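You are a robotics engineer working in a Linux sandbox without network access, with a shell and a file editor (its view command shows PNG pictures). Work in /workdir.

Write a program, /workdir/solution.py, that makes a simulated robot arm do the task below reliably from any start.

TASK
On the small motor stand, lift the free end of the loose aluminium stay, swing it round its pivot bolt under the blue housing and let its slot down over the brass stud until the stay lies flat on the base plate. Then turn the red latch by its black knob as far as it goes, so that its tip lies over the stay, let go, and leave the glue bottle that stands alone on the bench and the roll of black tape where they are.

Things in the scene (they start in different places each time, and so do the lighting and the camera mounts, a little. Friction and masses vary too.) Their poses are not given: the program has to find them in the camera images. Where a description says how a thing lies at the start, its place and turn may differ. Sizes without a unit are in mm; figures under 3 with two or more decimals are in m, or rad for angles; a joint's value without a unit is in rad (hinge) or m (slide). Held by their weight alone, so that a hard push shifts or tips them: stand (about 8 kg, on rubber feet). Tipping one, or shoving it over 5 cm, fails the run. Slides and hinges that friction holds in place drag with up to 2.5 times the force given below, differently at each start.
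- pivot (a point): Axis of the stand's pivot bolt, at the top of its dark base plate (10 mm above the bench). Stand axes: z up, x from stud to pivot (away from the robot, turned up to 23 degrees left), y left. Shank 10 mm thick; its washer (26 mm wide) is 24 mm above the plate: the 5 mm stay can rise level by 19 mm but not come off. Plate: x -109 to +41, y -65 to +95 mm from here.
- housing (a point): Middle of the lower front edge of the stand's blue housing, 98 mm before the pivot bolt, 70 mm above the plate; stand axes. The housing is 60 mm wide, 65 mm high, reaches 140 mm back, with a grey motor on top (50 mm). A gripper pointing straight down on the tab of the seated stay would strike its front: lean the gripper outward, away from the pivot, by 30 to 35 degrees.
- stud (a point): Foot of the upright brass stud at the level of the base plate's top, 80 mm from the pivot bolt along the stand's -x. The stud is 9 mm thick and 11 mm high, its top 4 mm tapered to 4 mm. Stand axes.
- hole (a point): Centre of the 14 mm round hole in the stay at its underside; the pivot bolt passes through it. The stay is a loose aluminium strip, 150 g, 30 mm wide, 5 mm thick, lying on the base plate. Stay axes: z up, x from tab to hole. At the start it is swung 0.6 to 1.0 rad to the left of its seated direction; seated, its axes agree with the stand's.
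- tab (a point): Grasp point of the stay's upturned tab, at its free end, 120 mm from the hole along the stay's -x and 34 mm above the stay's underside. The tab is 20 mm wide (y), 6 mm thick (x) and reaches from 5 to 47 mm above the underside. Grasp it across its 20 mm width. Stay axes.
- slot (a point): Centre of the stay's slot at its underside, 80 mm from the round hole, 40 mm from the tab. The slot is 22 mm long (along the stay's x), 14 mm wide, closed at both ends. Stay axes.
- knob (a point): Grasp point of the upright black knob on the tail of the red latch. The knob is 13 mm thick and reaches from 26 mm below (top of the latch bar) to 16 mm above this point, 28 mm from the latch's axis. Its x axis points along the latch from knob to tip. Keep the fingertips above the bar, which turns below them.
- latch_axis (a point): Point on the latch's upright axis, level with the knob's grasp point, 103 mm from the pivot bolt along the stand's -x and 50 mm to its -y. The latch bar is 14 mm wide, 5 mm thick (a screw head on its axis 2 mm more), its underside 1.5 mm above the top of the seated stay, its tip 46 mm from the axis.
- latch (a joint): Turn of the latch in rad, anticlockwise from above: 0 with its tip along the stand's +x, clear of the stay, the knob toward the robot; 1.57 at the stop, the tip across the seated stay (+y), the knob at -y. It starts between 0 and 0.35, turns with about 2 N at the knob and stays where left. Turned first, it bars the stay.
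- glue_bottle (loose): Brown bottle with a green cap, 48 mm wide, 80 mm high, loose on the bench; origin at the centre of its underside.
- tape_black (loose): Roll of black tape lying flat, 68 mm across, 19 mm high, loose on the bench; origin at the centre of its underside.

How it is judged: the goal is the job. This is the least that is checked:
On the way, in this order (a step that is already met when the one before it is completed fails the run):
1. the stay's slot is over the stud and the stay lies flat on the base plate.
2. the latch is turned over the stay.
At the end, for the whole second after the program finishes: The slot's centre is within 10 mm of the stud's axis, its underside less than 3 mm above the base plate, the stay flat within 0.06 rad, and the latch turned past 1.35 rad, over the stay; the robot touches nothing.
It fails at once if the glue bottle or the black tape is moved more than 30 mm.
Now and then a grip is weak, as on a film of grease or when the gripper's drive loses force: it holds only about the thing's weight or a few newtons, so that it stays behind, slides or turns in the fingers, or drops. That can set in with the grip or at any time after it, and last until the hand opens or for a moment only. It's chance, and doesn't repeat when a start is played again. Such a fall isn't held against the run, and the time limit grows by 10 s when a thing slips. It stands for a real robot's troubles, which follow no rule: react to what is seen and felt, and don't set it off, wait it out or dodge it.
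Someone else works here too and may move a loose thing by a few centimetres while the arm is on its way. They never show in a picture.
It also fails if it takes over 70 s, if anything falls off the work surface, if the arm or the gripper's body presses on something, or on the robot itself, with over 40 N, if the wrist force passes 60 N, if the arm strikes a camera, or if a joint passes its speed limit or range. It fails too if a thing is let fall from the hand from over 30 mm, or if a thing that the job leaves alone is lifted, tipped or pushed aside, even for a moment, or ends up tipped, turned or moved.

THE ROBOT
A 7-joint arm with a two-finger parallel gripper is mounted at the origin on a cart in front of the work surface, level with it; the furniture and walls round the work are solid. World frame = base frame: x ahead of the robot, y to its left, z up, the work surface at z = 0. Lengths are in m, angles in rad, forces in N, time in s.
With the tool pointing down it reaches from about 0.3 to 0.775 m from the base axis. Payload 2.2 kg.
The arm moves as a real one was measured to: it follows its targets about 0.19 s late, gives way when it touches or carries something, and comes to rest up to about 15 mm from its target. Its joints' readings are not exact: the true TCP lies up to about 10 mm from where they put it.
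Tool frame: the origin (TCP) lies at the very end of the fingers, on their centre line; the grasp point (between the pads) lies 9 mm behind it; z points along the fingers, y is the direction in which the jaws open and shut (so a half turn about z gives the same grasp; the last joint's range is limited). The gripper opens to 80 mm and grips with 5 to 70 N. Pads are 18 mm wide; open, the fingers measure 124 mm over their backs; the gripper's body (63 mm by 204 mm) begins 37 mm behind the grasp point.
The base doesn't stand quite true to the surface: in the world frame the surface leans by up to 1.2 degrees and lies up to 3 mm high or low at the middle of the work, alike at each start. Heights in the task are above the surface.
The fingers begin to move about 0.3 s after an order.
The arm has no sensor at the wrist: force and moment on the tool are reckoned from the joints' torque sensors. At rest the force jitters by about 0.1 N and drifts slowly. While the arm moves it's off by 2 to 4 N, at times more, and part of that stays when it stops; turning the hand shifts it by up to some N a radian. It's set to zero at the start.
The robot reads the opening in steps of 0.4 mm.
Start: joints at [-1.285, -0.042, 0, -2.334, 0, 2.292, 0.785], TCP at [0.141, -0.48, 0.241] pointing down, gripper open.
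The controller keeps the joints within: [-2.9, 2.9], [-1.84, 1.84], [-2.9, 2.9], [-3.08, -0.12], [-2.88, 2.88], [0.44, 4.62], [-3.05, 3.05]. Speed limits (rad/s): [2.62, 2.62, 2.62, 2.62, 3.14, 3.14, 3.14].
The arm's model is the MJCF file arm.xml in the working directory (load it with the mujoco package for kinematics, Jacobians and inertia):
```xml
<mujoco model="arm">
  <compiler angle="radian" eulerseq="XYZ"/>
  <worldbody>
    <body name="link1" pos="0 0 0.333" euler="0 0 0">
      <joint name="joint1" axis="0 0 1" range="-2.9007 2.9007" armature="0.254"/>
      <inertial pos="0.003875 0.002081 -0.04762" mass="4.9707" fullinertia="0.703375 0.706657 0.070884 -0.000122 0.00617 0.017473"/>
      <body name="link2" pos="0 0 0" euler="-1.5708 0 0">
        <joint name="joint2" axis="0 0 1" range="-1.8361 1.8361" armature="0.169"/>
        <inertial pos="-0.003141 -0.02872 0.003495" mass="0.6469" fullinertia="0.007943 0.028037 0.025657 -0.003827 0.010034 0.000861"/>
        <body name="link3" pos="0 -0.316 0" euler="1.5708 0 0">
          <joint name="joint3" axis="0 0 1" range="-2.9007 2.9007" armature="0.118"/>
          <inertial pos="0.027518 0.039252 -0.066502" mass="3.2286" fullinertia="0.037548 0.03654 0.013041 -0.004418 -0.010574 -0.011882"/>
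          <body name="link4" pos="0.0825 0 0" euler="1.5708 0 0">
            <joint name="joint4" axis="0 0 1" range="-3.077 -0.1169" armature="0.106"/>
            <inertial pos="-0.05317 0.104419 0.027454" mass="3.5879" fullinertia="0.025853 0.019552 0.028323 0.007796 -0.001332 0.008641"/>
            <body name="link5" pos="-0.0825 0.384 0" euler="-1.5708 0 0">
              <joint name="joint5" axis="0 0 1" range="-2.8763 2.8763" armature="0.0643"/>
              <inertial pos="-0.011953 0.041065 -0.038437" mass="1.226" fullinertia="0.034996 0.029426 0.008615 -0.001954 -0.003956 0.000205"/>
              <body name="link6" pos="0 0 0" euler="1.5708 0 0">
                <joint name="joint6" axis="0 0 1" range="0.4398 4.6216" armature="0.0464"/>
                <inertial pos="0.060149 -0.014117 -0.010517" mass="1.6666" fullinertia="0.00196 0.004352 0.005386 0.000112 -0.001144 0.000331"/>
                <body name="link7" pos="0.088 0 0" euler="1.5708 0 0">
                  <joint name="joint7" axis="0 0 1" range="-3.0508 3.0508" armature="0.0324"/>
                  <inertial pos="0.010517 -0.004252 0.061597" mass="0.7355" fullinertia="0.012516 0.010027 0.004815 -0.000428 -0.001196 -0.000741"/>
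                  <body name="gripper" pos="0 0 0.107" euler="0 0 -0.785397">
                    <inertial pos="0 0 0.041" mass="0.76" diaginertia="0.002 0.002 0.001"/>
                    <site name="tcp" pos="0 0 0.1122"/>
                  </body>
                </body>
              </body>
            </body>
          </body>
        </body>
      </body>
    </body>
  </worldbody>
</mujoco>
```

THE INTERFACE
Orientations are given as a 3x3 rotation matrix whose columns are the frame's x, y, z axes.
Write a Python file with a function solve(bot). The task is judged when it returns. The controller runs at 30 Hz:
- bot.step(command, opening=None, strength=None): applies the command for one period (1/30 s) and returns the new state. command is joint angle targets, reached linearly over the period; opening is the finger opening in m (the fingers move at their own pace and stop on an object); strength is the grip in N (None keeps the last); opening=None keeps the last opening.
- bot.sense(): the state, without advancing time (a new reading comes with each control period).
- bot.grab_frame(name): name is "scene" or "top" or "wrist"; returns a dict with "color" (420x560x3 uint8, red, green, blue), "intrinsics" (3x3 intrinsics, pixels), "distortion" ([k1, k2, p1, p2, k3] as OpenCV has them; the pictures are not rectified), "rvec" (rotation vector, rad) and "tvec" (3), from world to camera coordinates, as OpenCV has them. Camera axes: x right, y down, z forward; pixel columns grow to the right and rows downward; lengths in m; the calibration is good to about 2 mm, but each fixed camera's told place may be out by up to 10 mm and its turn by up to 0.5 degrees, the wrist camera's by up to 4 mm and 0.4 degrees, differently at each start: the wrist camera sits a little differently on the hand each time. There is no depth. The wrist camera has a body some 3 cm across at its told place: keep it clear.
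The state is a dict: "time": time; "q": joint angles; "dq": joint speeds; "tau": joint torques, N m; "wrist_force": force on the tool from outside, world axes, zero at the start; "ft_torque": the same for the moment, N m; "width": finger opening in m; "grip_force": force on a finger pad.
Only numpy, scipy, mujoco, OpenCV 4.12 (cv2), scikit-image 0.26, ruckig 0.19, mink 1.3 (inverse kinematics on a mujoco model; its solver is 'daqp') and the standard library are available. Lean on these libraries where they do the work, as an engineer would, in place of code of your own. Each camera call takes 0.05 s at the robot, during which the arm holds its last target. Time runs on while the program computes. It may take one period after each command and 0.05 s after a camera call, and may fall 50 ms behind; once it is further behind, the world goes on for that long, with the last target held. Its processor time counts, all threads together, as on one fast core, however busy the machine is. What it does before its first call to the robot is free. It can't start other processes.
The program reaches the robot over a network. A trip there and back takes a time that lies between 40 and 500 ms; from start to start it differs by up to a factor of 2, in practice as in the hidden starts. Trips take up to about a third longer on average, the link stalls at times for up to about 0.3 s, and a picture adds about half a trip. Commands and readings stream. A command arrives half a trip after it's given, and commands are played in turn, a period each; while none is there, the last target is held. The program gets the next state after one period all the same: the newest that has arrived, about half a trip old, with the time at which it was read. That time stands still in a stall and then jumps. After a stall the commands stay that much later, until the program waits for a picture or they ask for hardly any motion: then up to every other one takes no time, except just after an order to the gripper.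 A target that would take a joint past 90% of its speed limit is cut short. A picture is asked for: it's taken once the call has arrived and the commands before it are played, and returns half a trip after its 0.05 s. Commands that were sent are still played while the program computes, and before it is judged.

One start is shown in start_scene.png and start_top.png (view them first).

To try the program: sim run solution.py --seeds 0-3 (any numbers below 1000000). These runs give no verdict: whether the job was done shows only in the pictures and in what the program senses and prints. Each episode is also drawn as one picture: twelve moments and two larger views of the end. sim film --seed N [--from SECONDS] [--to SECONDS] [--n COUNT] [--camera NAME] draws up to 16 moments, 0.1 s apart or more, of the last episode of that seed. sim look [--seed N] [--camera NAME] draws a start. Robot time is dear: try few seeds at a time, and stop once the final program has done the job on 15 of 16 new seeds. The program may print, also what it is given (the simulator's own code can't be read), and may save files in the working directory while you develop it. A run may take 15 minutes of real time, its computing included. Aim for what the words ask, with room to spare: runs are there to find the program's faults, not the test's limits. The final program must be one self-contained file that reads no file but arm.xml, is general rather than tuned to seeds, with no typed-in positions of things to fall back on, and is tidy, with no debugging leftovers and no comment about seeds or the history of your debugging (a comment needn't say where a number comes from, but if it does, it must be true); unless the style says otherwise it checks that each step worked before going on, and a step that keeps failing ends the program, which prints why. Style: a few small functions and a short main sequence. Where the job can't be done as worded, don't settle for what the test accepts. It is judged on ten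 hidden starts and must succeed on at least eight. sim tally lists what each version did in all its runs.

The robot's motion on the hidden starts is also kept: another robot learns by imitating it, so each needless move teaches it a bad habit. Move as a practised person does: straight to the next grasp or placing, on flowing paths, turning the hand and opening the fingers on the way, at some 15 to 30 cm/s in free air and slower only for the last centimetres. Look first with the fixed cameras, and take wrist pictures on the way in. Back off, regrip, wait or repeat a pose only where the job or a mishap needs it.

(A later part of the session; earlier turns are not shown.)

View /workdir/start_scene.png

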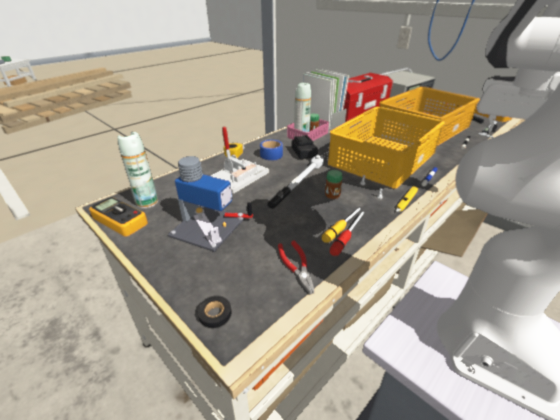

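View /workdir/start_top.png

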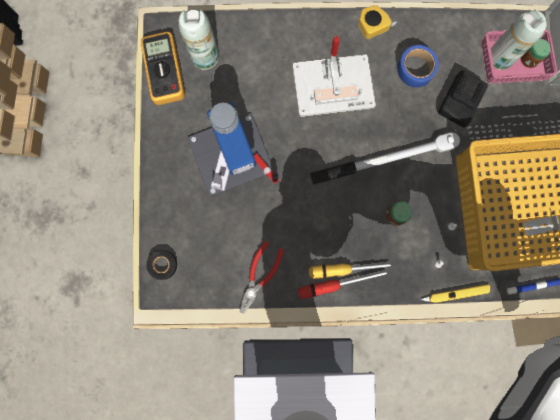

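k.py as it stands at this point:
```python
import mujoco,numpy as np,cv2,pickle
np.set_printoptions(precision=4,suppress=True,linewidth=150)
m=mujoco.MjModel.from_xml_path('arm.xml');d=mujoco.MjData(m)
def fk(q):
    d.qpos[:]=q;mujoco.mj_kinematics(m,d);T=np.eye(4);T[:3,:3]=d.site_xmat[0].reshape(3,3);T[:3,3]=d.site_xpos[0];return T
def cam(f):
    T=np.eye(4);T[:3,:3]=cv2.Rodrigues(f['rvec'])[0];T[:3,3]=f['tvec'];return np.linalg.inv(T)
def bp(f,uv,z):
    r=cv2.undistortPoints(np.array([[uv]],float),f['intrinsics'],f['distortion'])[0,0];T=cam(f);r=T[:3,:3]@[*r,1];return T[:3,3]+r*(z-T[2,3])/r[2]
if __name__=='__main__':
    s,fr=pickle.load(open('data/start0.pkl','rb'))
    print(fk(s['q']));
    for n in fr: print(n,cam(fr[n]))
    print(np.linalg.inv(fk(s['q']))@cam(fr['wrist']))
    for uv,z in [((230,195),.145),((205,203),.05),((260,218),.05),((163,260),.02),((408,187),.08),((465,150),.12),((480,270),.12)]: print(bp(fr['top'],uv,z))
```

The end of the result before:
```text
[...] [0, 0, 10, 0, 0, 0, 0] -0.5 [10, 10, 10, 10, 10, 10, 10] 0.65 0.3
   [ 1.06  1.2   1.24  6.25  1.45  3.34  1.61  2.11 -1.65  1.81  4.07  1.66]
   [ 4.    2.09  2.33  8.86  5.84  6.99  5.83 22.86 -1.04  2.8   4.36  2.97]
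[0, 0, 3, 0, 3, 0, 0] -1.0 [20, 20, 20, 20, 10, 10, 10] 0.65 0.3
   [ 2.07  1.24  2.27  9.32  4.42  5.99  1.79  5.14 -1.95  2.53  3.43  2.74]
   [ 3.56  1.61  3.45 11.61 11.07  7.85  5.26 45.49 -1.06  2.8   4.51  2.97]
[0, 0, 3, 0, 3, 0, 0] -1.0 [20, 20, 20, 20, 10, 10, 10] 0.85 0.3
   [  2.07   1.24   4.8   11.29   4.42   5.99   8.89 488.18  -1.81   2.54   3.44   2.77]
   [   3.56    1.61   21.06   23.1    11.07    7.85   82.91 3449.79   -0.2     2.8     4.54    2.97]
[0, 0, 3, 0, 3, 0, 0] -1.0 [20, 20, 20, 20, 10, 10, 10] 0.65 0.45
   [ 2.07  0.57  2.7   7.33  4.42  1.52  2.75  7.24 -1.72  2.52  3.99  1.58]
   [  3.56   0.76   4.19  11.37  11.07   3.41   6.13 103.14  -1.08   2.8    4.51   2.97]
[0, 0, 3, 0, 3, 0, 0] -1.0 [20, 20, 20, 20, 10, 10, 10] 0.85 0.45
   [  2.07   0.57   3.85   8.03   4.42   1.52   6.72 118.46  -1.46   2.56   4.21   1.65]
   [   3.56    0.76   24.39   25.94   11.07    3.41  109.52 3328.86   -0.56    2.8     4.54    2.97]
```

```bash
cd /workdir; cat > probe.py <<'E'
import sys; sys.path.insert(0,'/workdir')
import pickle,os,numpy as np,cv2,mink,mujoco
from scipy.spatial.transform import Rotation as Ro
m=mujoco.MjModel.from_xml_path('arm.xml');d=mujoco.MjData(m)
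def fk(q):
    d.qpos[:]=q;mujoco.mj_kinematics(m,d);T=np.eye(4);T[:3,:3]=d.site_xmat[0].reshape(3,3);T[:3,3]=d.site_xpos[0];return T
def cam(f):
    T=np.eye(4);T[:3,:3]=cv2.Rodrigues(f['rvec'])[0];T[:3,3]=f['tvec'];return np.linalg.inv(T)
def bp(f,uv,z):
    r=cv2.undistortPoints(np.array(uv,float).reshape(-1,1,2),f['intrinsics'],f['distortion'])[:,0];T=cam(f);r=np.c_[r,np.ones(len(r))]@T[:3,:3].T;return T[:3,3]+r*(z-T[2,3])/r[:,2:]
def pose(p,h,lean):
    T=np.eye(4);T[:3,:3]=(Ro.from_euler('z',h)*Ro.from_euler('y',np.pi-lean)).as_matrix();T[:3,3]=p;return T
cfg=mink.Configuration(m);ft=mink.FrameTask('tcp','site',1.,.3);dt=mink.DampingTask(m,cost=.02)
lim=[mink.ConfigurationLimit(m,min_distance_from_limits=.1)]
def ik(T,q):
    cfg.update(np.array(q));ft.set_target(mink.SE3.from_matrix(T))
    for i in range(40): cfg.integrate_inplace(mink.solve_ik(cfg,[ft,dt],1,'daqp',limits=lim),1)
    return cfg.q.copy()
def solve(bot):
    log=[];pics=[]
    def pic(n):
        f=bot.grab_frame(n);f['name']=n;f['state']=bot.sense();f['i']=len(log);pics.append(f);return f
    top=pic('top');pic('scene');pic('wrist')
    h=cv2.cvtColor(top['color'],cv2.COLOR_RGB2HSV);mask=cv2.inRange(h,(100,130,50),(116,255,255));mask[:,330:]=0
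    n,l,st,_=cv2.connectedComponentsWithStats(mask);k=1+st[1:,4].argmax();P=bp(top,np.argwhere(l==k)[:,::-1],.14)[:,:2]
    c,s,a=cv2.minAreaRect(P.astype('f4'));a=np.radians(a+(90 if s[0]<s[1] else 0));a=(a+np.pi/2)%np.pi-np.pi/2
    u=np.array([np.cos(a),np.sin(a)]);c=np.array(c);piv=c+u*(((P-c)@u).min()+.098)
    print(piv,a,s)
    q=bot.sense()['q'].copy()
    def go(q1,T,hold=20):
        nonlocal q
        n=int(T*30)
        for i in range(1,n+hold+1):
            t=min(1,i/n);c=q+(q1-q)*t**3*(10-15*t+6*t*t);log.append((c,bot.step(c,opening=op)))
        q=q1;print((fk(log[-1][1]['q'])-fk(q))[:3,3].round(4),(log[-1][1]['q']-q).round(4),log[-1][1]['wrist_force'].round(1))
    def at(p,hd,lean,back):
        T=pose(Ro.from_euler('z',a).apply(p)+[*piv,.01],a+hd,lean);T[:3,3]-=back*T[:3,2];return T
    tab=[-.12*np.cos(.8),.12*np.sin(.8),.034];op=.045
    go(ik(at(tab,-.8,.6,.16),[.15,.6,.3,-2.1,-1.4,2.5,-.1]),3.5);pic('wrist')
    go(ik(at(tab,-.8,.6,.09),q),.8);pic('wrist')
    go(ik(at(tab,-.8,.6,.05),q),.7);pic('wrist');op=.02
    go(ik(at([-.12,0,.06],0,.58,.03),q),1.5);pic('wrist');op=.035
    go(ik(at([-.131,-.05,.04],0.1,.4,.06),q),1.5);pic('wrist');pic('scene');pic('top')
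    pickle.dump((log,pics,piv,a),open('/workdir/data/probe%d.pkl'%len([f for f in os.listdir('/workdir/data') if 'probe' in f]),'wb'))
E
sim run probe.py --seeds 0-1; ls data pics; python -c "
import pickle,cv2
for k in (0,1):
  log,p,_,_=pickle.load(open(f'data/probe{k}.pkl','rb'));im=[f['color'][...,::-1] for f in p[3:9]]
  cv2.imwrite(f'z{k}.png',cv2.vconcat([cv2.hconcat(im[:3]),cv2.hconcat(im[3:])]))
"
```

View /workdir/z0.png

View /workdir/z1.png

```text
seed 0: ran (14.56 s)
  peaks (forces smoothed over 0.04 s; joint_speed as a share of its limit): {'wrist_N': 22.87, 'joint_speed': 0.37}
  printed:
    [0.63277417 0.15154529] 0.007208082157935447 (0.13883927464485168, 0.05836421996355057)
    [-0.0052 -0.0028 -0.0038] [-0.0057 -0.0144 -0.0049 -0.0268  0.0151  0.0338  0.0133] [ -0.1 -15.1   2.5]
    [-0.0059 -0.0042 -0.0022] [-0.0026 -0.0049  0.0029 -0.0113  0.0199 -0.0103 -0.0111] [ -0.1 -13.9   2.7]
    [-0.0066 -0.0035 -0.0008] [-0.001  -0.0079  0.0037 -0.0132  0.0207 -0.0129 -0.0111] [  0.4 -12.9   3.4]
    [ 0.0021 -0.     -0.0084] [-0.0024  0.026   0.0048  0.0112  0.0114 -0.0164  0.0086] [  5.3 -10.4   2.4]
    [ 0.001  -0.0008 -0.0086] [-0.0187  0.0256  0.0214  0.0182 -0.024  -0.0167  0.0301] [ 5.2 -8.7  1.5]
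seed 1: ran (14.22 s)
  peaks (forces smoothed over 0.04 s; joint_speed as a share of its limit): {'wrist_N': 0.94, 'joint_speed': 0.41}
  printed:
    [0.62987748 0.23580752] 0.37013185409555627 (0.1054791808128357, 0.05994594842195511)
    [-0.005  -0.0069 -0.0021] [-0.0019 -0.0113  0.0011 -0.0171  0.0168 -0.0088  0.013 ] [-9.   5.3 -4.3]
    [-0.0051 -0.0047 -0.0027] [-0.0015 -0.0036  0.0037 -0.0109  0.0221 -0.0136 -0.0133] [-10.4   5.5  -3.2]
    [-0.0057 -0.0044 -0.0013] [-0.0033 -0.0069  0.0068 -0.0136  0.0224 -0.0158 -0.0134] [-9.5  5.3 -2.3]
    [ 0.0026  0.0008 -0.0094] [-0.0041  0.029   0.0037  0.0103  0.0192 -0.0168 -0.0163] [-7.5  1.7 -2.5]
    [-0.0037 -0.0025 -0.0059] [-0.0171 -0.0012  0.0224 -0.0144 -0.0201 -0.0258  0.0255] [-7.2  0.  -2.6]
seed 0 drawn, picture: /workdir/pics/film_3_0.png
seed 1 drawn, picture: /workdir/pics/film_3_1.png
2 run
data:
probe0.pkl
probe1.pkl
start0.pkl

pics:
film_3_0.png
film_3_1.png
look_1.png
look_2.png
look_3.png
look_4.png
look_5.png
look_6.png
```

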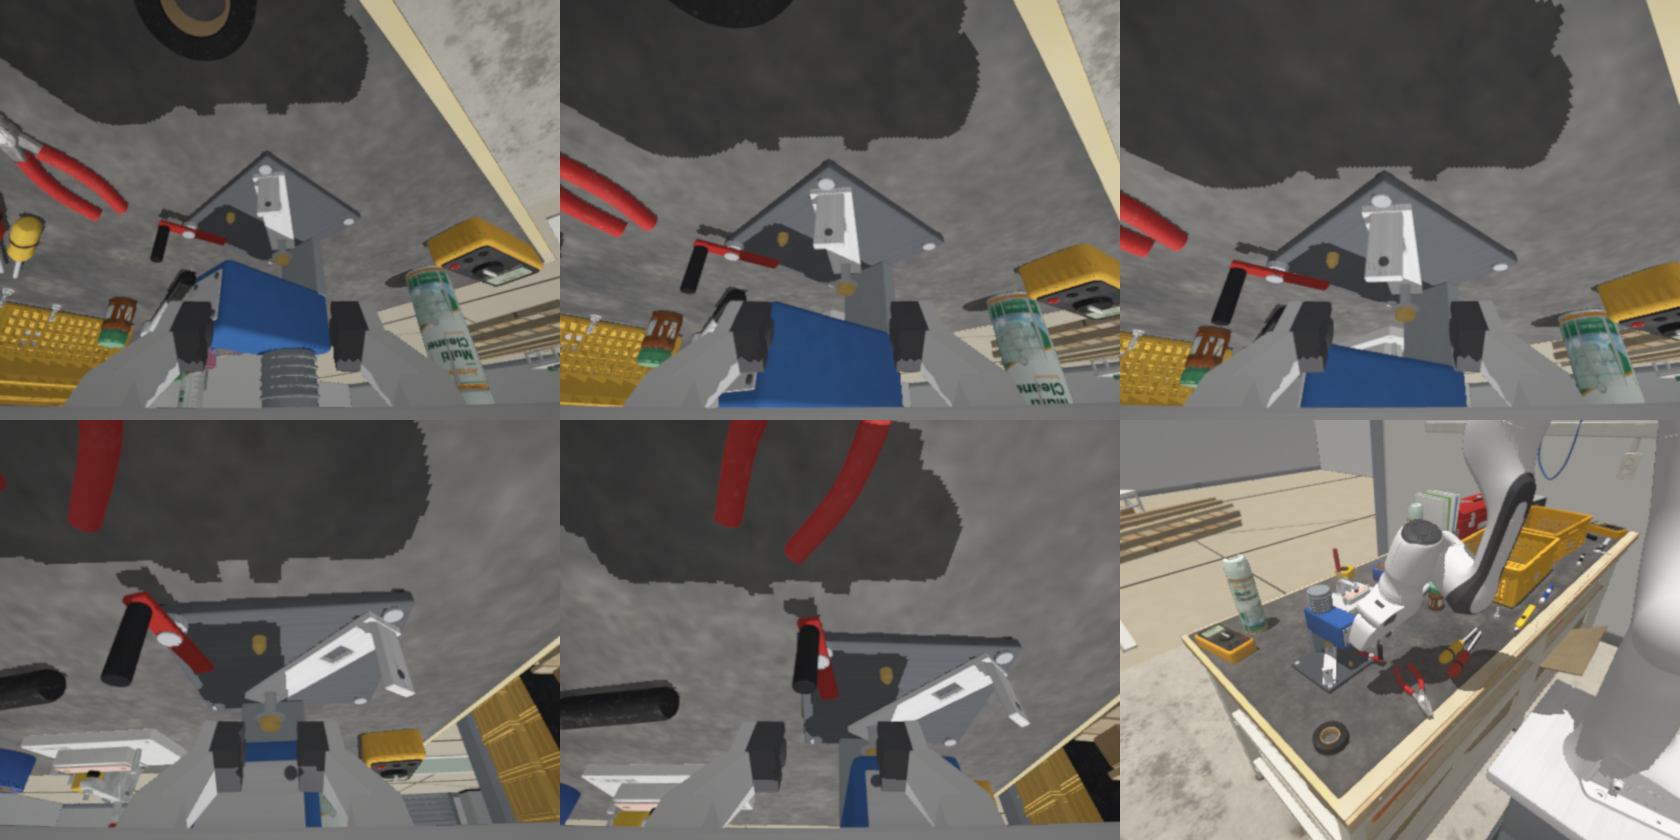

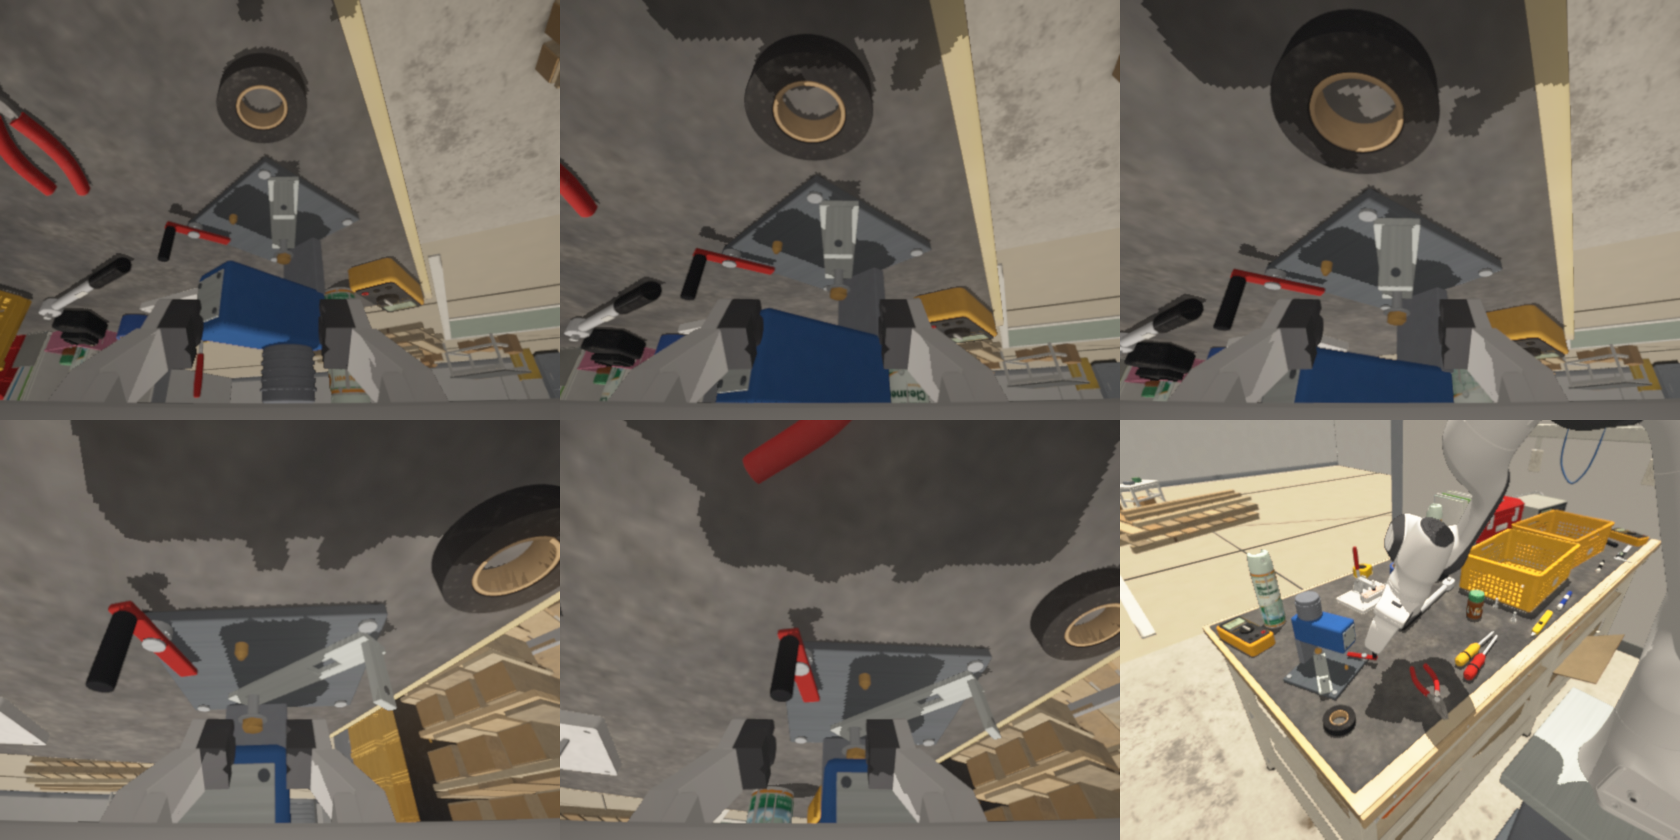

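```bash
cd /workdir; python -c "import matplotlib" ; cat > plot.py <<'E'
import cv2,numpy as np
COL=[(0,0,255),(0,160,0),(255,0,0),(0,160,200),(200,0,200),(200,200,0),(0,0,0)]
def panel(t,Y,title,w=1500,h=230):
    Y=np.array(Y).reshape(len(t),-1);t=np.array(t);im=np.full((h,w,3),255,'u1');lo,hi=Y.min(),Y.max()+1e-9
    X=lambda t_:50+(t_-t[0])/(t[-1]-t[0])*(w-60);V=lambda y:h-15-(y-lo)/(hi-lo)*(h-30)
    for s in range(int(t[0])+1,int(t[-1])+1): cv2.line(im,(int(X(s)),0),(int(X(s)),h),(225,)*3);cv2.putText(im,str(s),(int(X(s)),h-2),0,.35,(0,0,0))
    for y in list(np.linspace(lo,hi,5))+[0]: cv2.line(im,(45,int(V(y))),(w,int(V(y))),(225,)*3 if y else (150,)*3);cv2.putText(im,'%.3g'%y,(0,int(V(y))),0,.35,(0,0,0))
    for i in range(Y.shape[1]): cv2.polylines(im,[np.c_[X(t),V(Y[:,i])].astype('i4')],False,COL[i%7],1,cv2.LINE_AA)
    cv2.putText(im,title,(60,12),0,.45,(0,0,0));return im
E
python -c "
from k import *;from plot import *
log,p,_,_=pickle.load(open('data/probe1.pkl','rb'))
t=np.array([s['time'] for c,s in log]);C=np.array([c for c,s in log]);Q=np.array([s['q'] for c,s in log])
print(np.diff(t).round(3))
for f in p: print(f['name'],f['state']['time'], (np.linalg.inv(fk(f['state']['q']))@cam(f))[:3,3],cam(f)[:3,3])
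log0=pickle.load(open('data/probe0.pkl','rb'))[0]
D=7
cv2.imwrite('z.png',cv2.vconcat([panel(t,C,'cmd'),panel(t[D:],Q[D:]-C[:-D],'err'),panel(t,[s['dq'] for c,s in log],'dq'),panel(t,[s['wrist_force'] for c,s in log],'F'),panel([s['time'] for c,s in log0],[s['wrist_force'] for c,s in log0],'F0')]))
"
```

View /workdir/z.png

View /workdir/pics/film_3_0.png

```text
[0.033 0.033 0.033 0.033 0.033 0.033 0.033 0.033 0.033 0.033 0.025 0.042 0.033 0.033 0.033 0.033 0.033 0.033 0.033 0.033 0.033 0.033 0.033 0.033
 0.033 0.033 0.033 0.033 0.033 0.025 0.042 0.033 0.033 0.033 0.033 0.033 0.033 0.033 0.033 0.033 0.033 0.033 0.025 0.042 0.033 0.033 0.033 0.025
 0.042 0.033 0.033 0.033 0.033 0.033 0.033 0.033 0.033 0.033 0.033 0.033 0.025 0.042 0.033 0.033 0.033 0.033 0.033 0.033 0.033 0.033 0.033 0.033
 0.033 0.033 0.025 0.042 0.033 0.033 0.033 0.033 0.033 0.033 0.033 0.033 0.033 0.033 0.033 0.033 0.033 0.033 0.033 0.033 0.033 0.033 0.033 0.033
 0.033 0.033 0.033 0.033 0.033 0.033 0.033 0.033 0.033 0.033 0.033 0.033 0.033 0.033 0.033 0.033 0.033 0.033 0.033 0.033 0.033 0.033 0.033 0.033
 0.033 0.033 0.033 0.025 0.208 0.033 0.033 0.033 0.033 0.033 0.033 0.033 0.033 0.033 0.033 0.025 0.042 0.033 0.033 0.033 0.033 0.033 0.033 0.033
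 0.033 0.033 0.033 0.025 0.042 0.033 0.033 0.033 0.033 0.033 0.033 0.033 0.033 0.033 0.033 0.033 0.033 0.033 0.033 0.033 0.025 0.042 0.033 0.033
 0.192 0.033 0.033 0.033 0.033 0.033 0.033 0.033 0.033 0.033 0.033 0.033 0.033 0.033 0.033 0.033 0.033 0.033 0.033 0.033 0.033 0.033 0.033 0.033
 0.033 0.033 0.033 0.033 0.033 0.033 0.033 0.033 0.033 0.025 0.042 0.033 0.033 0.033 0.033 0.033 0.033 0.2   0.033 0.033 0.033 0.033 0.033 0.033
 0.033 0.033 0.033 0.033 0.033 0.033 0.033 0.033 0.033 0.033 0.033 0.033 0.033 0.033 0.033 0.033 0.033 0.033 0.033 0.033 0.025 0.042 0.033 0.033
 0.033 0.033 0.033 0.033 0.033 0.033 0.033 0.025 0.042 0.033 0.033 0.033 0.033 0.033 0.033 0.033 0.033 0.033 0.033 0.033 0.033 0.033 0.033 0.033
 0.033 0.033 0.033 0.033 0.033 0.033 0.033 0.033 0.033 0.033 0.2   0.033 0.033 0.033 0.033 0.033 0.033 0.033 0.033 0.033 0.033 0.033 0.033 0.033
 0.033 0.033 0.033 0.033 0.033 0.033 0.033 0.033 0.033 0.033 0.033 0.025 0.033 0.042 0.033 0.033 0.033 0.033 0.033 0.025 0.042 0.033 0.033 0.033
 0.033 0.033 0.033 0.033 0.033 0.033 0.033 0.033 0.033 0.033 0.033 0.033 0.033 0.033 0.033 0.033 0.033 0.033 0.033 0.033 0.033 0.033 0.033 0.033
 0.033 0.033 0.033]
top 0.125 [-0.4358 -0.3989 -1.1362] [0.4014 0.0488 1.3774]
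scene 0.275 [-0.9951 -0.1887 -0.2979] [0.0414 0.5286 0.5409]
wrist 0.425 [ 0.0758  0.0052 -0.0909] [ 0.157  -0.5529  0.3306]
wrist 4.7583 [ 0.0758  0.0052 -0.0909] [0.334  0.3717 0.2066]
wrist 6.3833 [ 0.0758  0.0052 -0.0909] [0.3691 0.3561 0.1485]
wrist 7.9167 [ 0.0758  0.0052 -0.0909] [0.389  0.3469 0.1167]
wrist 10.25 [ 0.0758  0.0052 -0.0909] [0.3976 0.1524 0.1209]
wrist 12.575 [ 0.0758  0.0052 -0.0909] [0.4045 0.0875 0.1539]
scene 12.7333 [ 0.0462  0.5587 -0.5021] [0.0414 0.5286 0.5409]
top 12.8833 [-0.3789 -0.0362 -1.2267] [0.4014 0.0488 1.3774]
Traceback (most recent call last):
  File "<string>", line 1, in <module>
    import matplotlib
ModuleNotFoundError: No module named 'matplotlib'
```

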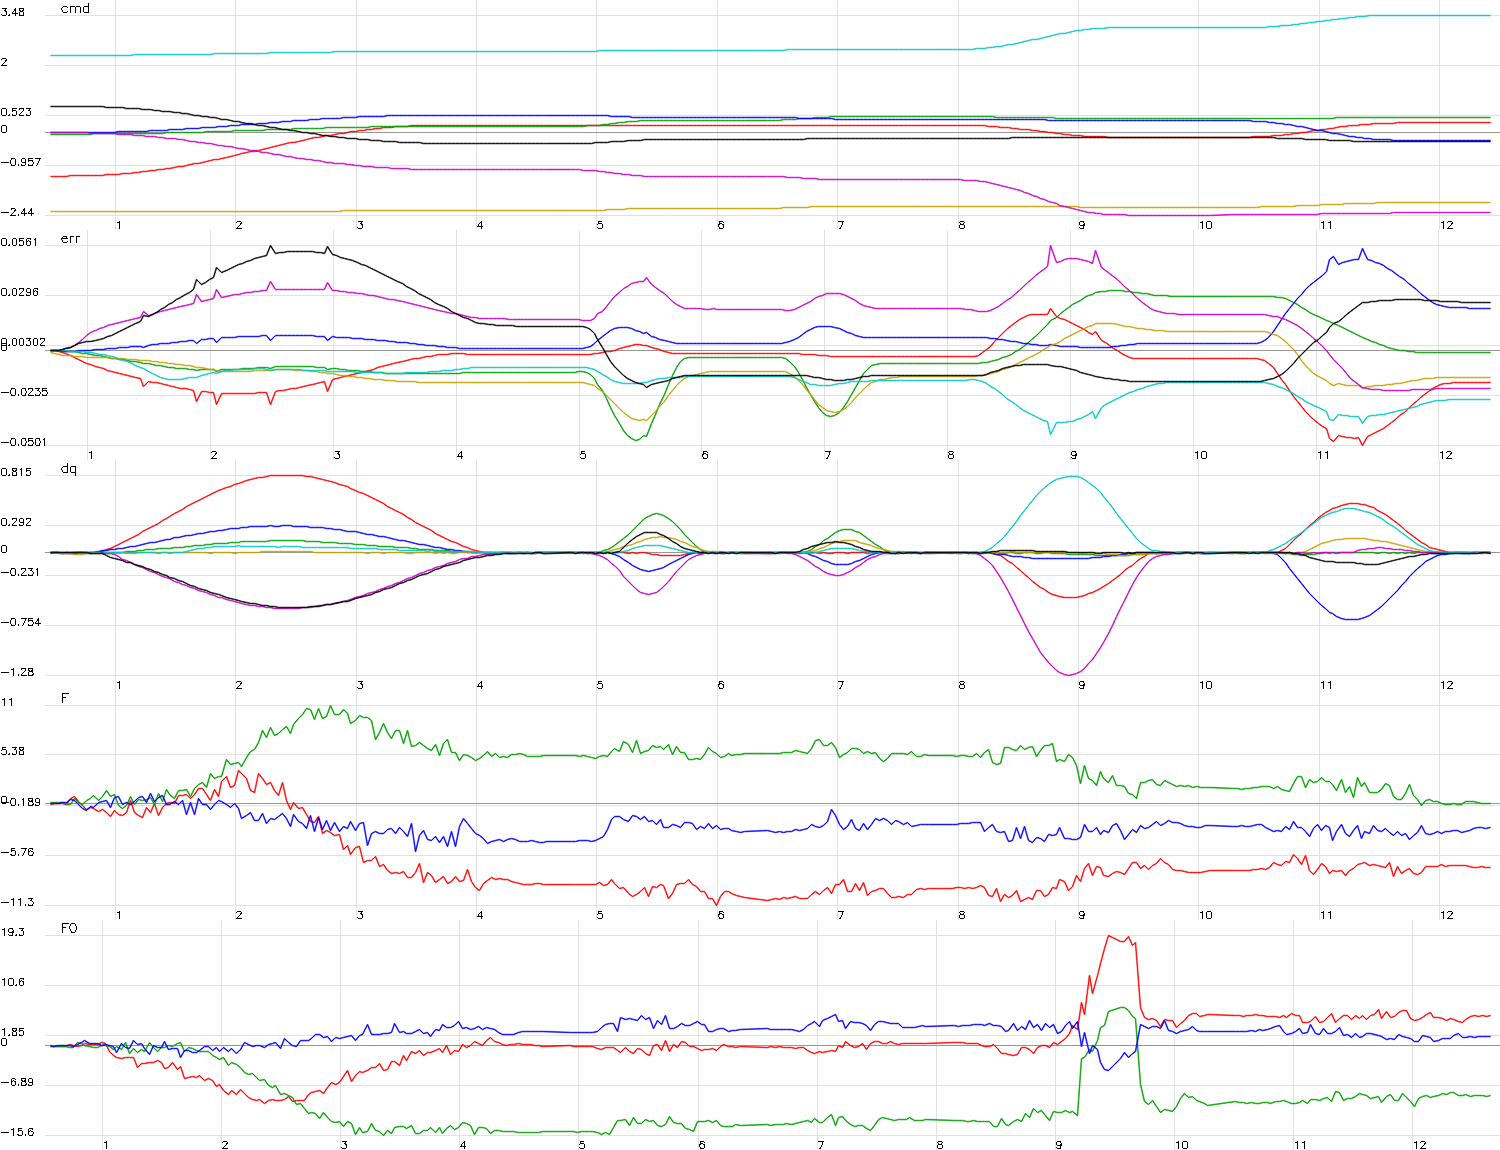

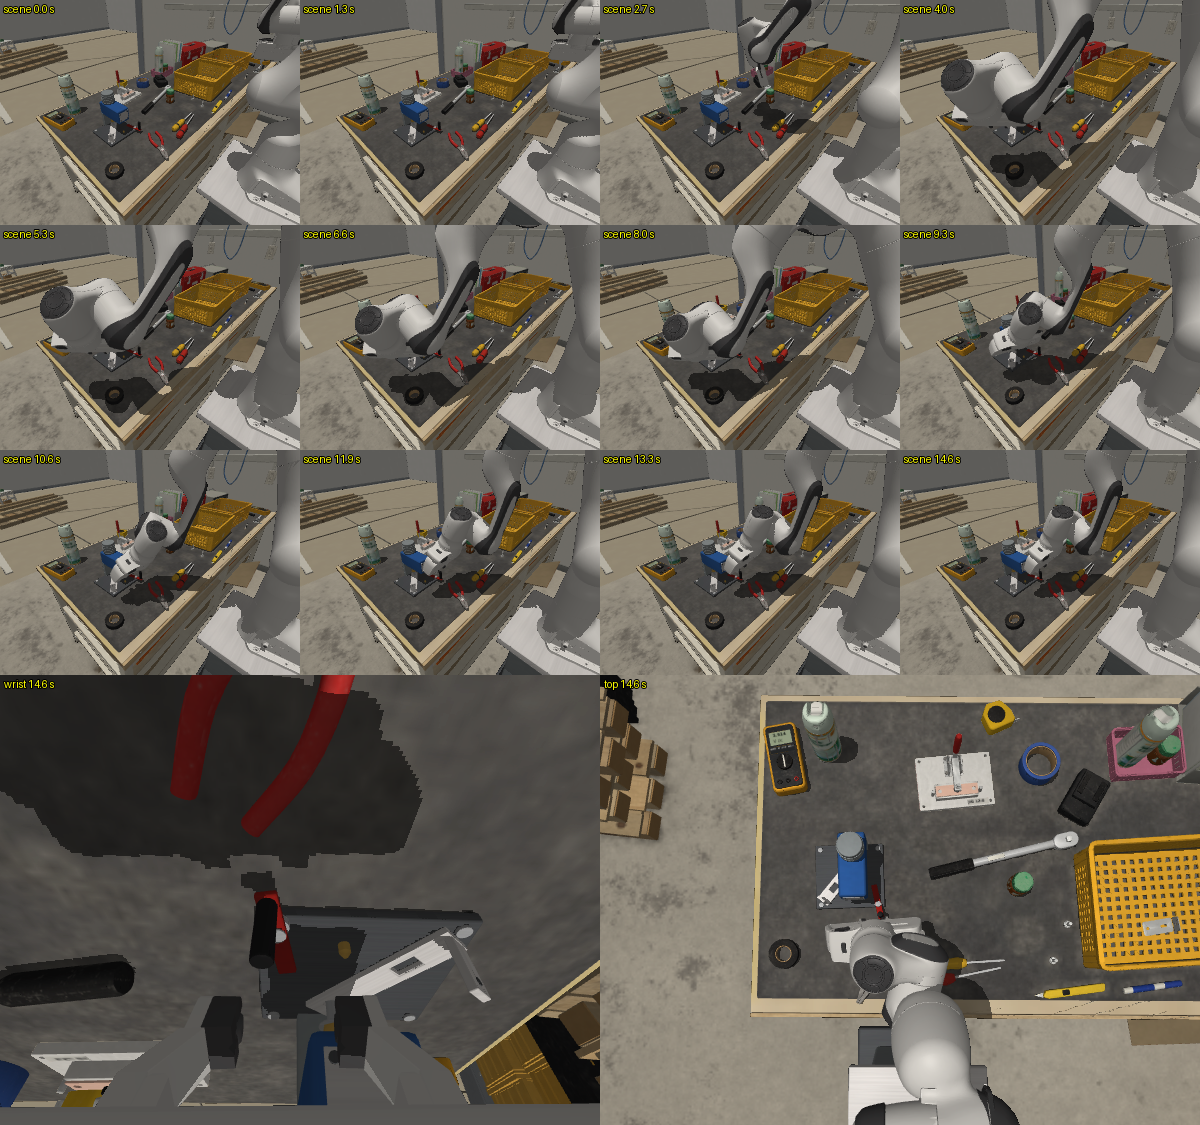

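```bash
cd /workdir; sim film --seed 0 --from 8.9 --to 10 --n 8 --camera scene; sim film --seed 0 --from 8.9 --to 10 --n 8 --camera wrist; python -c "
from k import *
log,p,piv,a=pickle.load(open('data/probe0.pkl','rb'))
for c,s in log:
  if 8.9<s['time']<10: print(round(s['time'],2),s['q'],fk(s['q'])[:3,3]-[*piv,.01],s['wrist_force'].round(1),s['ft_torque'].round(2),s['width'])
"; ls pics
```

```text
picture: /workdir/pics/part_0_0.png
picture: /workdir/pics/part_1_0.png
8.92 [ 0.1568  0.5075  0.3514 -2.1033 -1.3915  2.4332 -0.0972] [-0.0824  0.088   0.0765] [  0.1 -12.2   3.9] [-1.73  0.58 -0.62] 0.02028
8.95 [ 0.1469  0.5038  0.3468 -2.1106 -1.4242  2.4564 -0.0972] [-0.0803  0.0846  0.0766] [ -0.3 -13.    3.1] [-1.8   0.66 -0.71] 0.019889999999999998
8.98 [ 0.1363  0.4993  0.3421 -2.1188 -1.4583  2.4809 -0.0973] [-0.0786  0.0809  0.0767] [  0.5 -11.5   3.6] [-1.61  0.54 -0.62] 0.019889999999999998
9.02 [ 0.1252  0.494   0.3372 -2.1278 -1.4936  2.5065 -0.0977] [-0.0773  0.0769  0.077 ] [  0.2 -11.7   2. ] [-1.55  0.69 -0.7 ] 0.019889999999999998
9.05 [ 0.1137  0.4881  0.3323 -2.1376 -1.5299  2.5329 -0.0987] [-0.0765  0.0728  0.0772] [  0.7 -11.7   2.4] [-1.56  0.59 -0.67] 0.019889999999999998
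9.08 [ 0.1019  0.4815  0.3272 -2.148  -1.5667  2.56   -0.1002] [-0.0763  0.0685  0.0775] [  1.2 -11.4   3.5] [-1.62  0.46 -0.66] 0.019889999999999998
9.12 [ 0.0899  0.4743  0.3221 -2.1588 -1.6039  2.5875 -0.1019] [-0.0767  0.0641  0.0778] [  2.2 -11.6   4.3] [-1.72  0.27 -0.64] 0.019889999999999998
9.14 [ 0.0808  0.4687  0.3183 -2.1672 -1.6319  2.6082 -0.1034] [-0.0774  0.0608  0.0779] [  3.5 -11.5   2.9] [-1.63  0.18 -0.56] 0.019889999999999998
9.18 [ 0.0658  0.459   0.3119 -2.1816 -1.6784  2.6427 -0.1061] [-0.0792  0.0551  0.0781] [  2.9 -12.2   4.3] [-1.84  0.17 -0.69] 0.019889999999999998
9.22 [ 0.0539  0.451   0.307  -2.1933 -1.7152  2.6703 -0.1084] [-0.0813  0.0505  0.0782] [ 7.6 -2.3 -0.2] [ 0.07 -0.17  0.66] 0.019889999999999998
9.24 [ 0.0453  0.446   0.3049 -2.2002 -1.7431  2.6966 -0.1099] [-0.0835  0.0497  0.0784] [ 5.4 -2.1  2.2] [-0.11 -0.02  0.59] 0.019889999999999998
9.28 [ 0.033   0.4387  0.3035 -2.2094 -1.7878  2.7355 -0.1121] [-0.0873  0.0496  0.0791] [12.2 -0.6 -1.5] [ 0.27 -0.74  1.14] 0.019889999999999998
9.31 [ 0.027   0.435   0.3026 -2.2138 -1.8133  2.7556 -0.1134] [-0.0893  0.0495  0.0795] [ 9.1 -1.1  0.1] [ 0.11 -0.42  0.86] 0.019889999999999998
9.35 [ 0.0183  0.429   0.3008 -2.2208 -1.8531  2.7856 -0.1154] [-0.0929  0.0492  0.08  ] [12.2  0.9 -0.7] [ 0.45 -0.89  1.21] 0.019889999999999998
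9.38 [ 0.0124  0.4246  0.2993 -2.2256 -1.8833  2.8074 -0.1171] [-0.0958  0.0488  0.0804] [14.3  3.2 -2.9] [ 0.94 -1.04  1.53] 0.019889999999999998
9.42 [ 0.0073  0.421   0.2977 -2.2289 -1.9117  2.8275 -0.1189] [-0.0982  0.0486  0.0808] [16.9  3.5 -4.1] [ 1.03 -1.34  1.67] 0.019889999999999998
9.45 [ 0.0029  0.4186  0.2962 -2.2307 -1.938   2.8454 -0.1208] [-0.1001  0.0484  0.0811] [19.3  5.9 -4.3] [ 1.38 -1.69  1.95] 0.019889999999999998
9.45 [ 0.0029  0.4186  0.2962 -2.2307 -1.938   2.8454 -0.1208] [-0.1001  0.0484  0.0811] [19.3  5.9 -4.3] [ 1.38 -1.69  1.95] 0.019889999999999998
9.45 [ 0.0029  0.4186  0.2962 -2.2307 -1.938   2.8454 -0.1208] [-0.1001  0.0484  0.0811] [19.3  5.9 -4.3] [ 1.38 -1.69  1.95] 0.019889999999999998
9.55 [-0.0084  0.415   0.291  -2.2327 -2.0023  2.8865 -0.1273] [-0.1041  0.046   0.0812] [18.2  6.7 -2.3] [ 1.35 -1.76  1.78] 0.019889999999999998
9.58 [-0.012   0.4137  0.2895 -2.2337 -2.019   2.8974 -0.1295] [-0.1054  0.0447  0.0812] [18.3  6.7 -1.3] [ 1.3  -1.88  1.76] 0.019889999999999998
9.62 [-0.0155  0.4122  0.2882 -2.2352 -2.0325  2.9066 -0.1314] [-0.1066  0.0434  0.0812] [19.1  6.1 -2.1] [ 1.24 -1.93  1.73] 0.019889999999999998
9.65 [-0.0186  0.4105  0.2873 -2.237  -2.0424  2.9136 -0.1331] [-0.1076  0.0421  0.0812] [17.5  5.  -1.4] [ 1.07 -1.75  1.56] 0.019889999999999998
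9.68 [-0.0207  0.4093  0.2869 -2.2385 -2.0481  2.9177 -0.1345] [-0.1084  0.0412  0.0812] [18.   4.8 -1. ] [ 1.   -1.86  1.52] 0.019889999999999998
9.72 [-0.0238  0.4051  0.2841 -2.2455 -2.0557  2.9211 -0.1353] [-0.1105  0.0378  0.0805] [ 6.6 -6.8  3.6] [-1.36 -0.37 -0.45] 0.019889999999999998
9.75 [-0.0274  0.3993  0.279  -2.2572 -2.0613  2.9222 -0.1354] [-0.1138  0.0321  0.0789] [ 4.9 -9.7  3.4] [-1.71 -0.15 -0.67] 0.019889999999999998
9.78 [-0.0323  0.3926  0.2734 -2.2707 -2.067   2.9242 -0.1358] [-0.1177  0.0255  0.0771] [  4.5 -10.3   3. ] [-1.78 -0.1  -0.67] 0.019889999999999998
9.82 [-0.0381  0.3859  0.2686 -2.2838 -2.0719  2.9269 -0.1368] [-0.1215  0.0191  0.0756] [ 4.7 -9.6  3.4] [-1.65 -0.19 -0.56] 0.019889999999999998
9.85 [-0.0442  0.3796  0.2649 -2.2954 -2.0759  2.9297 -0.1381] [-0.1249  0.0134  0.0744] [  4.3 -10.7   3.3] [-1.77 -0.13 -0.64] 0.019889999999999998
9.88 [-0.05    0.3739  0.2623 -2.3052 -2.0787  2.9324 -0.1397] [-0.1277  0.0086  0.0738] [  3.3 -11.7   3. ] [-1.9   0.04 -0.74] 0.019889999999999998
9.92 [-0.0551  0.3688  0.2607 -2.313  -2.0806  2.9345 -0.1414] [-0.1298  0.0049  0.0735] [  4.6 -11.2   4.3] [-1.9  -0.27 -0.64] 0.019889999999999998
9.95 [-0.059   0.3645  0.2599 -2.3189 -2.0816  2.936  -0.1428] [-0.1313  0.0023  0.0736] [  4.3 -11.4   2.6] [-1.84 -0.07 -0.68] 0.019889999999999998
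9.98 [-0.0618  0.3607  0.2597 -2.3234 -2.082   2.937  -0.1439] [-0.1324  0.0006  0.074 ] [  4.3 -11.6   2.5] [-1.87 -0.06 -0.69] 0.019889999999999998
film_3_0.png
film_3_1.png
look_1.png
look_2.png
look_3.png
look_4.png
look_5.png
look_6.png
part_0_0.png
part_1_0.png
```

```bash
cd /workdir; cat > ident.py <<'E'
from k import *;from plot import *
from scipy.optimize import least_squares
from scipy.signal import savgol_filter
import sys
def prep(fn,tmax):
    log=pickle.load(open(fn,'rb'))[0]
    log=[l for l in log if l[1]['time']<tmax]
    C=np.array([c for c,s in log]);Q=np.array([s['q'] for c,s in log]);V=np.array([s['dq'] for c,s in log]);t=np.array([s['time'] for c,s in log]);tau=np.array([s['tau'] for c,s in log])
    A=savgol_filter(V,7,2,deriv=1,delta=1/30,axis=0);Js=[];I=[];G=[]
    for q,v,a in zip(Q,V,A):
        d.qpos[:]=q;d.qvel[:]=v;d.qacc[:]=a;mujoco.mj_inverse(m,d);x=d.qfrc_inverse.copy();d.qvel[:]=0;d.qacc[:]=0;mujoco.mj_inverse(m,d);I.append(x-d.qfrc_inverse);G.append(d.qfrc_inverse.copy())
        J=np.zeros((6,7));mujoco.mj_jacSite(m,d,J[:3],J[3:],0);Js.append(J)
    return t,C,Q,V,np.array(I),np.array(Js),tau-np.array(G)
for fn,tm in(('data/probe1.pkl',99),('data/probe0.pkl',9.1)):
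  t,C,Q,V,I,J,tau=prep(fn,tm);n=np.arange(len(t))
  def f(x,full=False):
    dl=x[0];Kq=x[1:8];Dq=x[8:15];fr=x[15:22];kx,kr,dx,dr,off=x[22:27];b=x[27:34]
    Cd=np.array([np.interp(n-dl,n,c) for c in C.T]).T
    Jf=J.copy()
    for i in n:
        z=fk(Q[i])[:3,2];Jf[i,:3]+=np.cross(J[i,3:].T,-off*z).T
    K=np.einsum('nai,a,naj->nij',Jf,[kx]*3+[kr]*3,Jf)+np.diag(Kq);D=np.einsum('nai,a,naj->nij',Jf,[dx]*3+[dr]*3,Jf)+np.diag(Dq)
    u=np.einsum('nij,nj->ni',K,Cd-Q)-np.einsum('nij,nj->ni',D,V)-I
    if full: return u
    r=(u-fr*np.sign(V)-b)*(abs(V)>.02)
    return np.r_[r.ravel(),(Kq/[40,30,50,25,35,25,10]-1)*3,b*.5]
  r=least_squares(f,np.r_[3,40,30,50,25,35,25,10,4,6,5,5,3,2,1,[.5]*7,400,15,37,2,.1,[0]*7],loss='soft_l1',f_scale=.2)
  x=r.x;print(x[0],x[1:8],x[8:15],x[15:22],x[22:27],x[27:],np.std(r.fun),sep='\n')
  if tm>50: cv2.imwrite('z.png',cv2.vconcat([panel(t,V,'dq'),panel(t,f(x,True)[:,:4],'u'),panel(t,f(x,True)[:,4:],'u'),panel(t,tau-I,'tau')]))
E
python ident.py
```

View /workdir/z.png

```text
3.8556448028197536
[35.8963 26.9358 41.1852 24.2664 22.3644 19.2748  9.8969]
[5.4844 5.727  5.8903 6.1945 2.6757 2.2351 1.3072]
[0.7621 1.0909 0.6529 0.5602 0.5528 0.5307 0.2669]
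[370.1639  11.9872  38.4006   1.7675   0.1467]
[ 0.0488 -1.0423 -0.004   0.7832 -0.0076 -0.     -0.0823]
0.08756877998721144
4.319891806531809
[37.9732 30.8112 39.5722 14.5661 23.2083 24.4214  9.9762]
[5.2236 5.71   3.2883 4.8116 2.7765 2.9379 1.5467]
[0.6193 1.2508 0.6332 0.3619 0.6366 0.6739 0.226 ]
[329.1832   9.5744  38.8808   1.5023   0.1042]
[ 0.2155 -1.1767  0.075   0.93    0.     -0.0789 -0.0697]
0.12576528317500935
```

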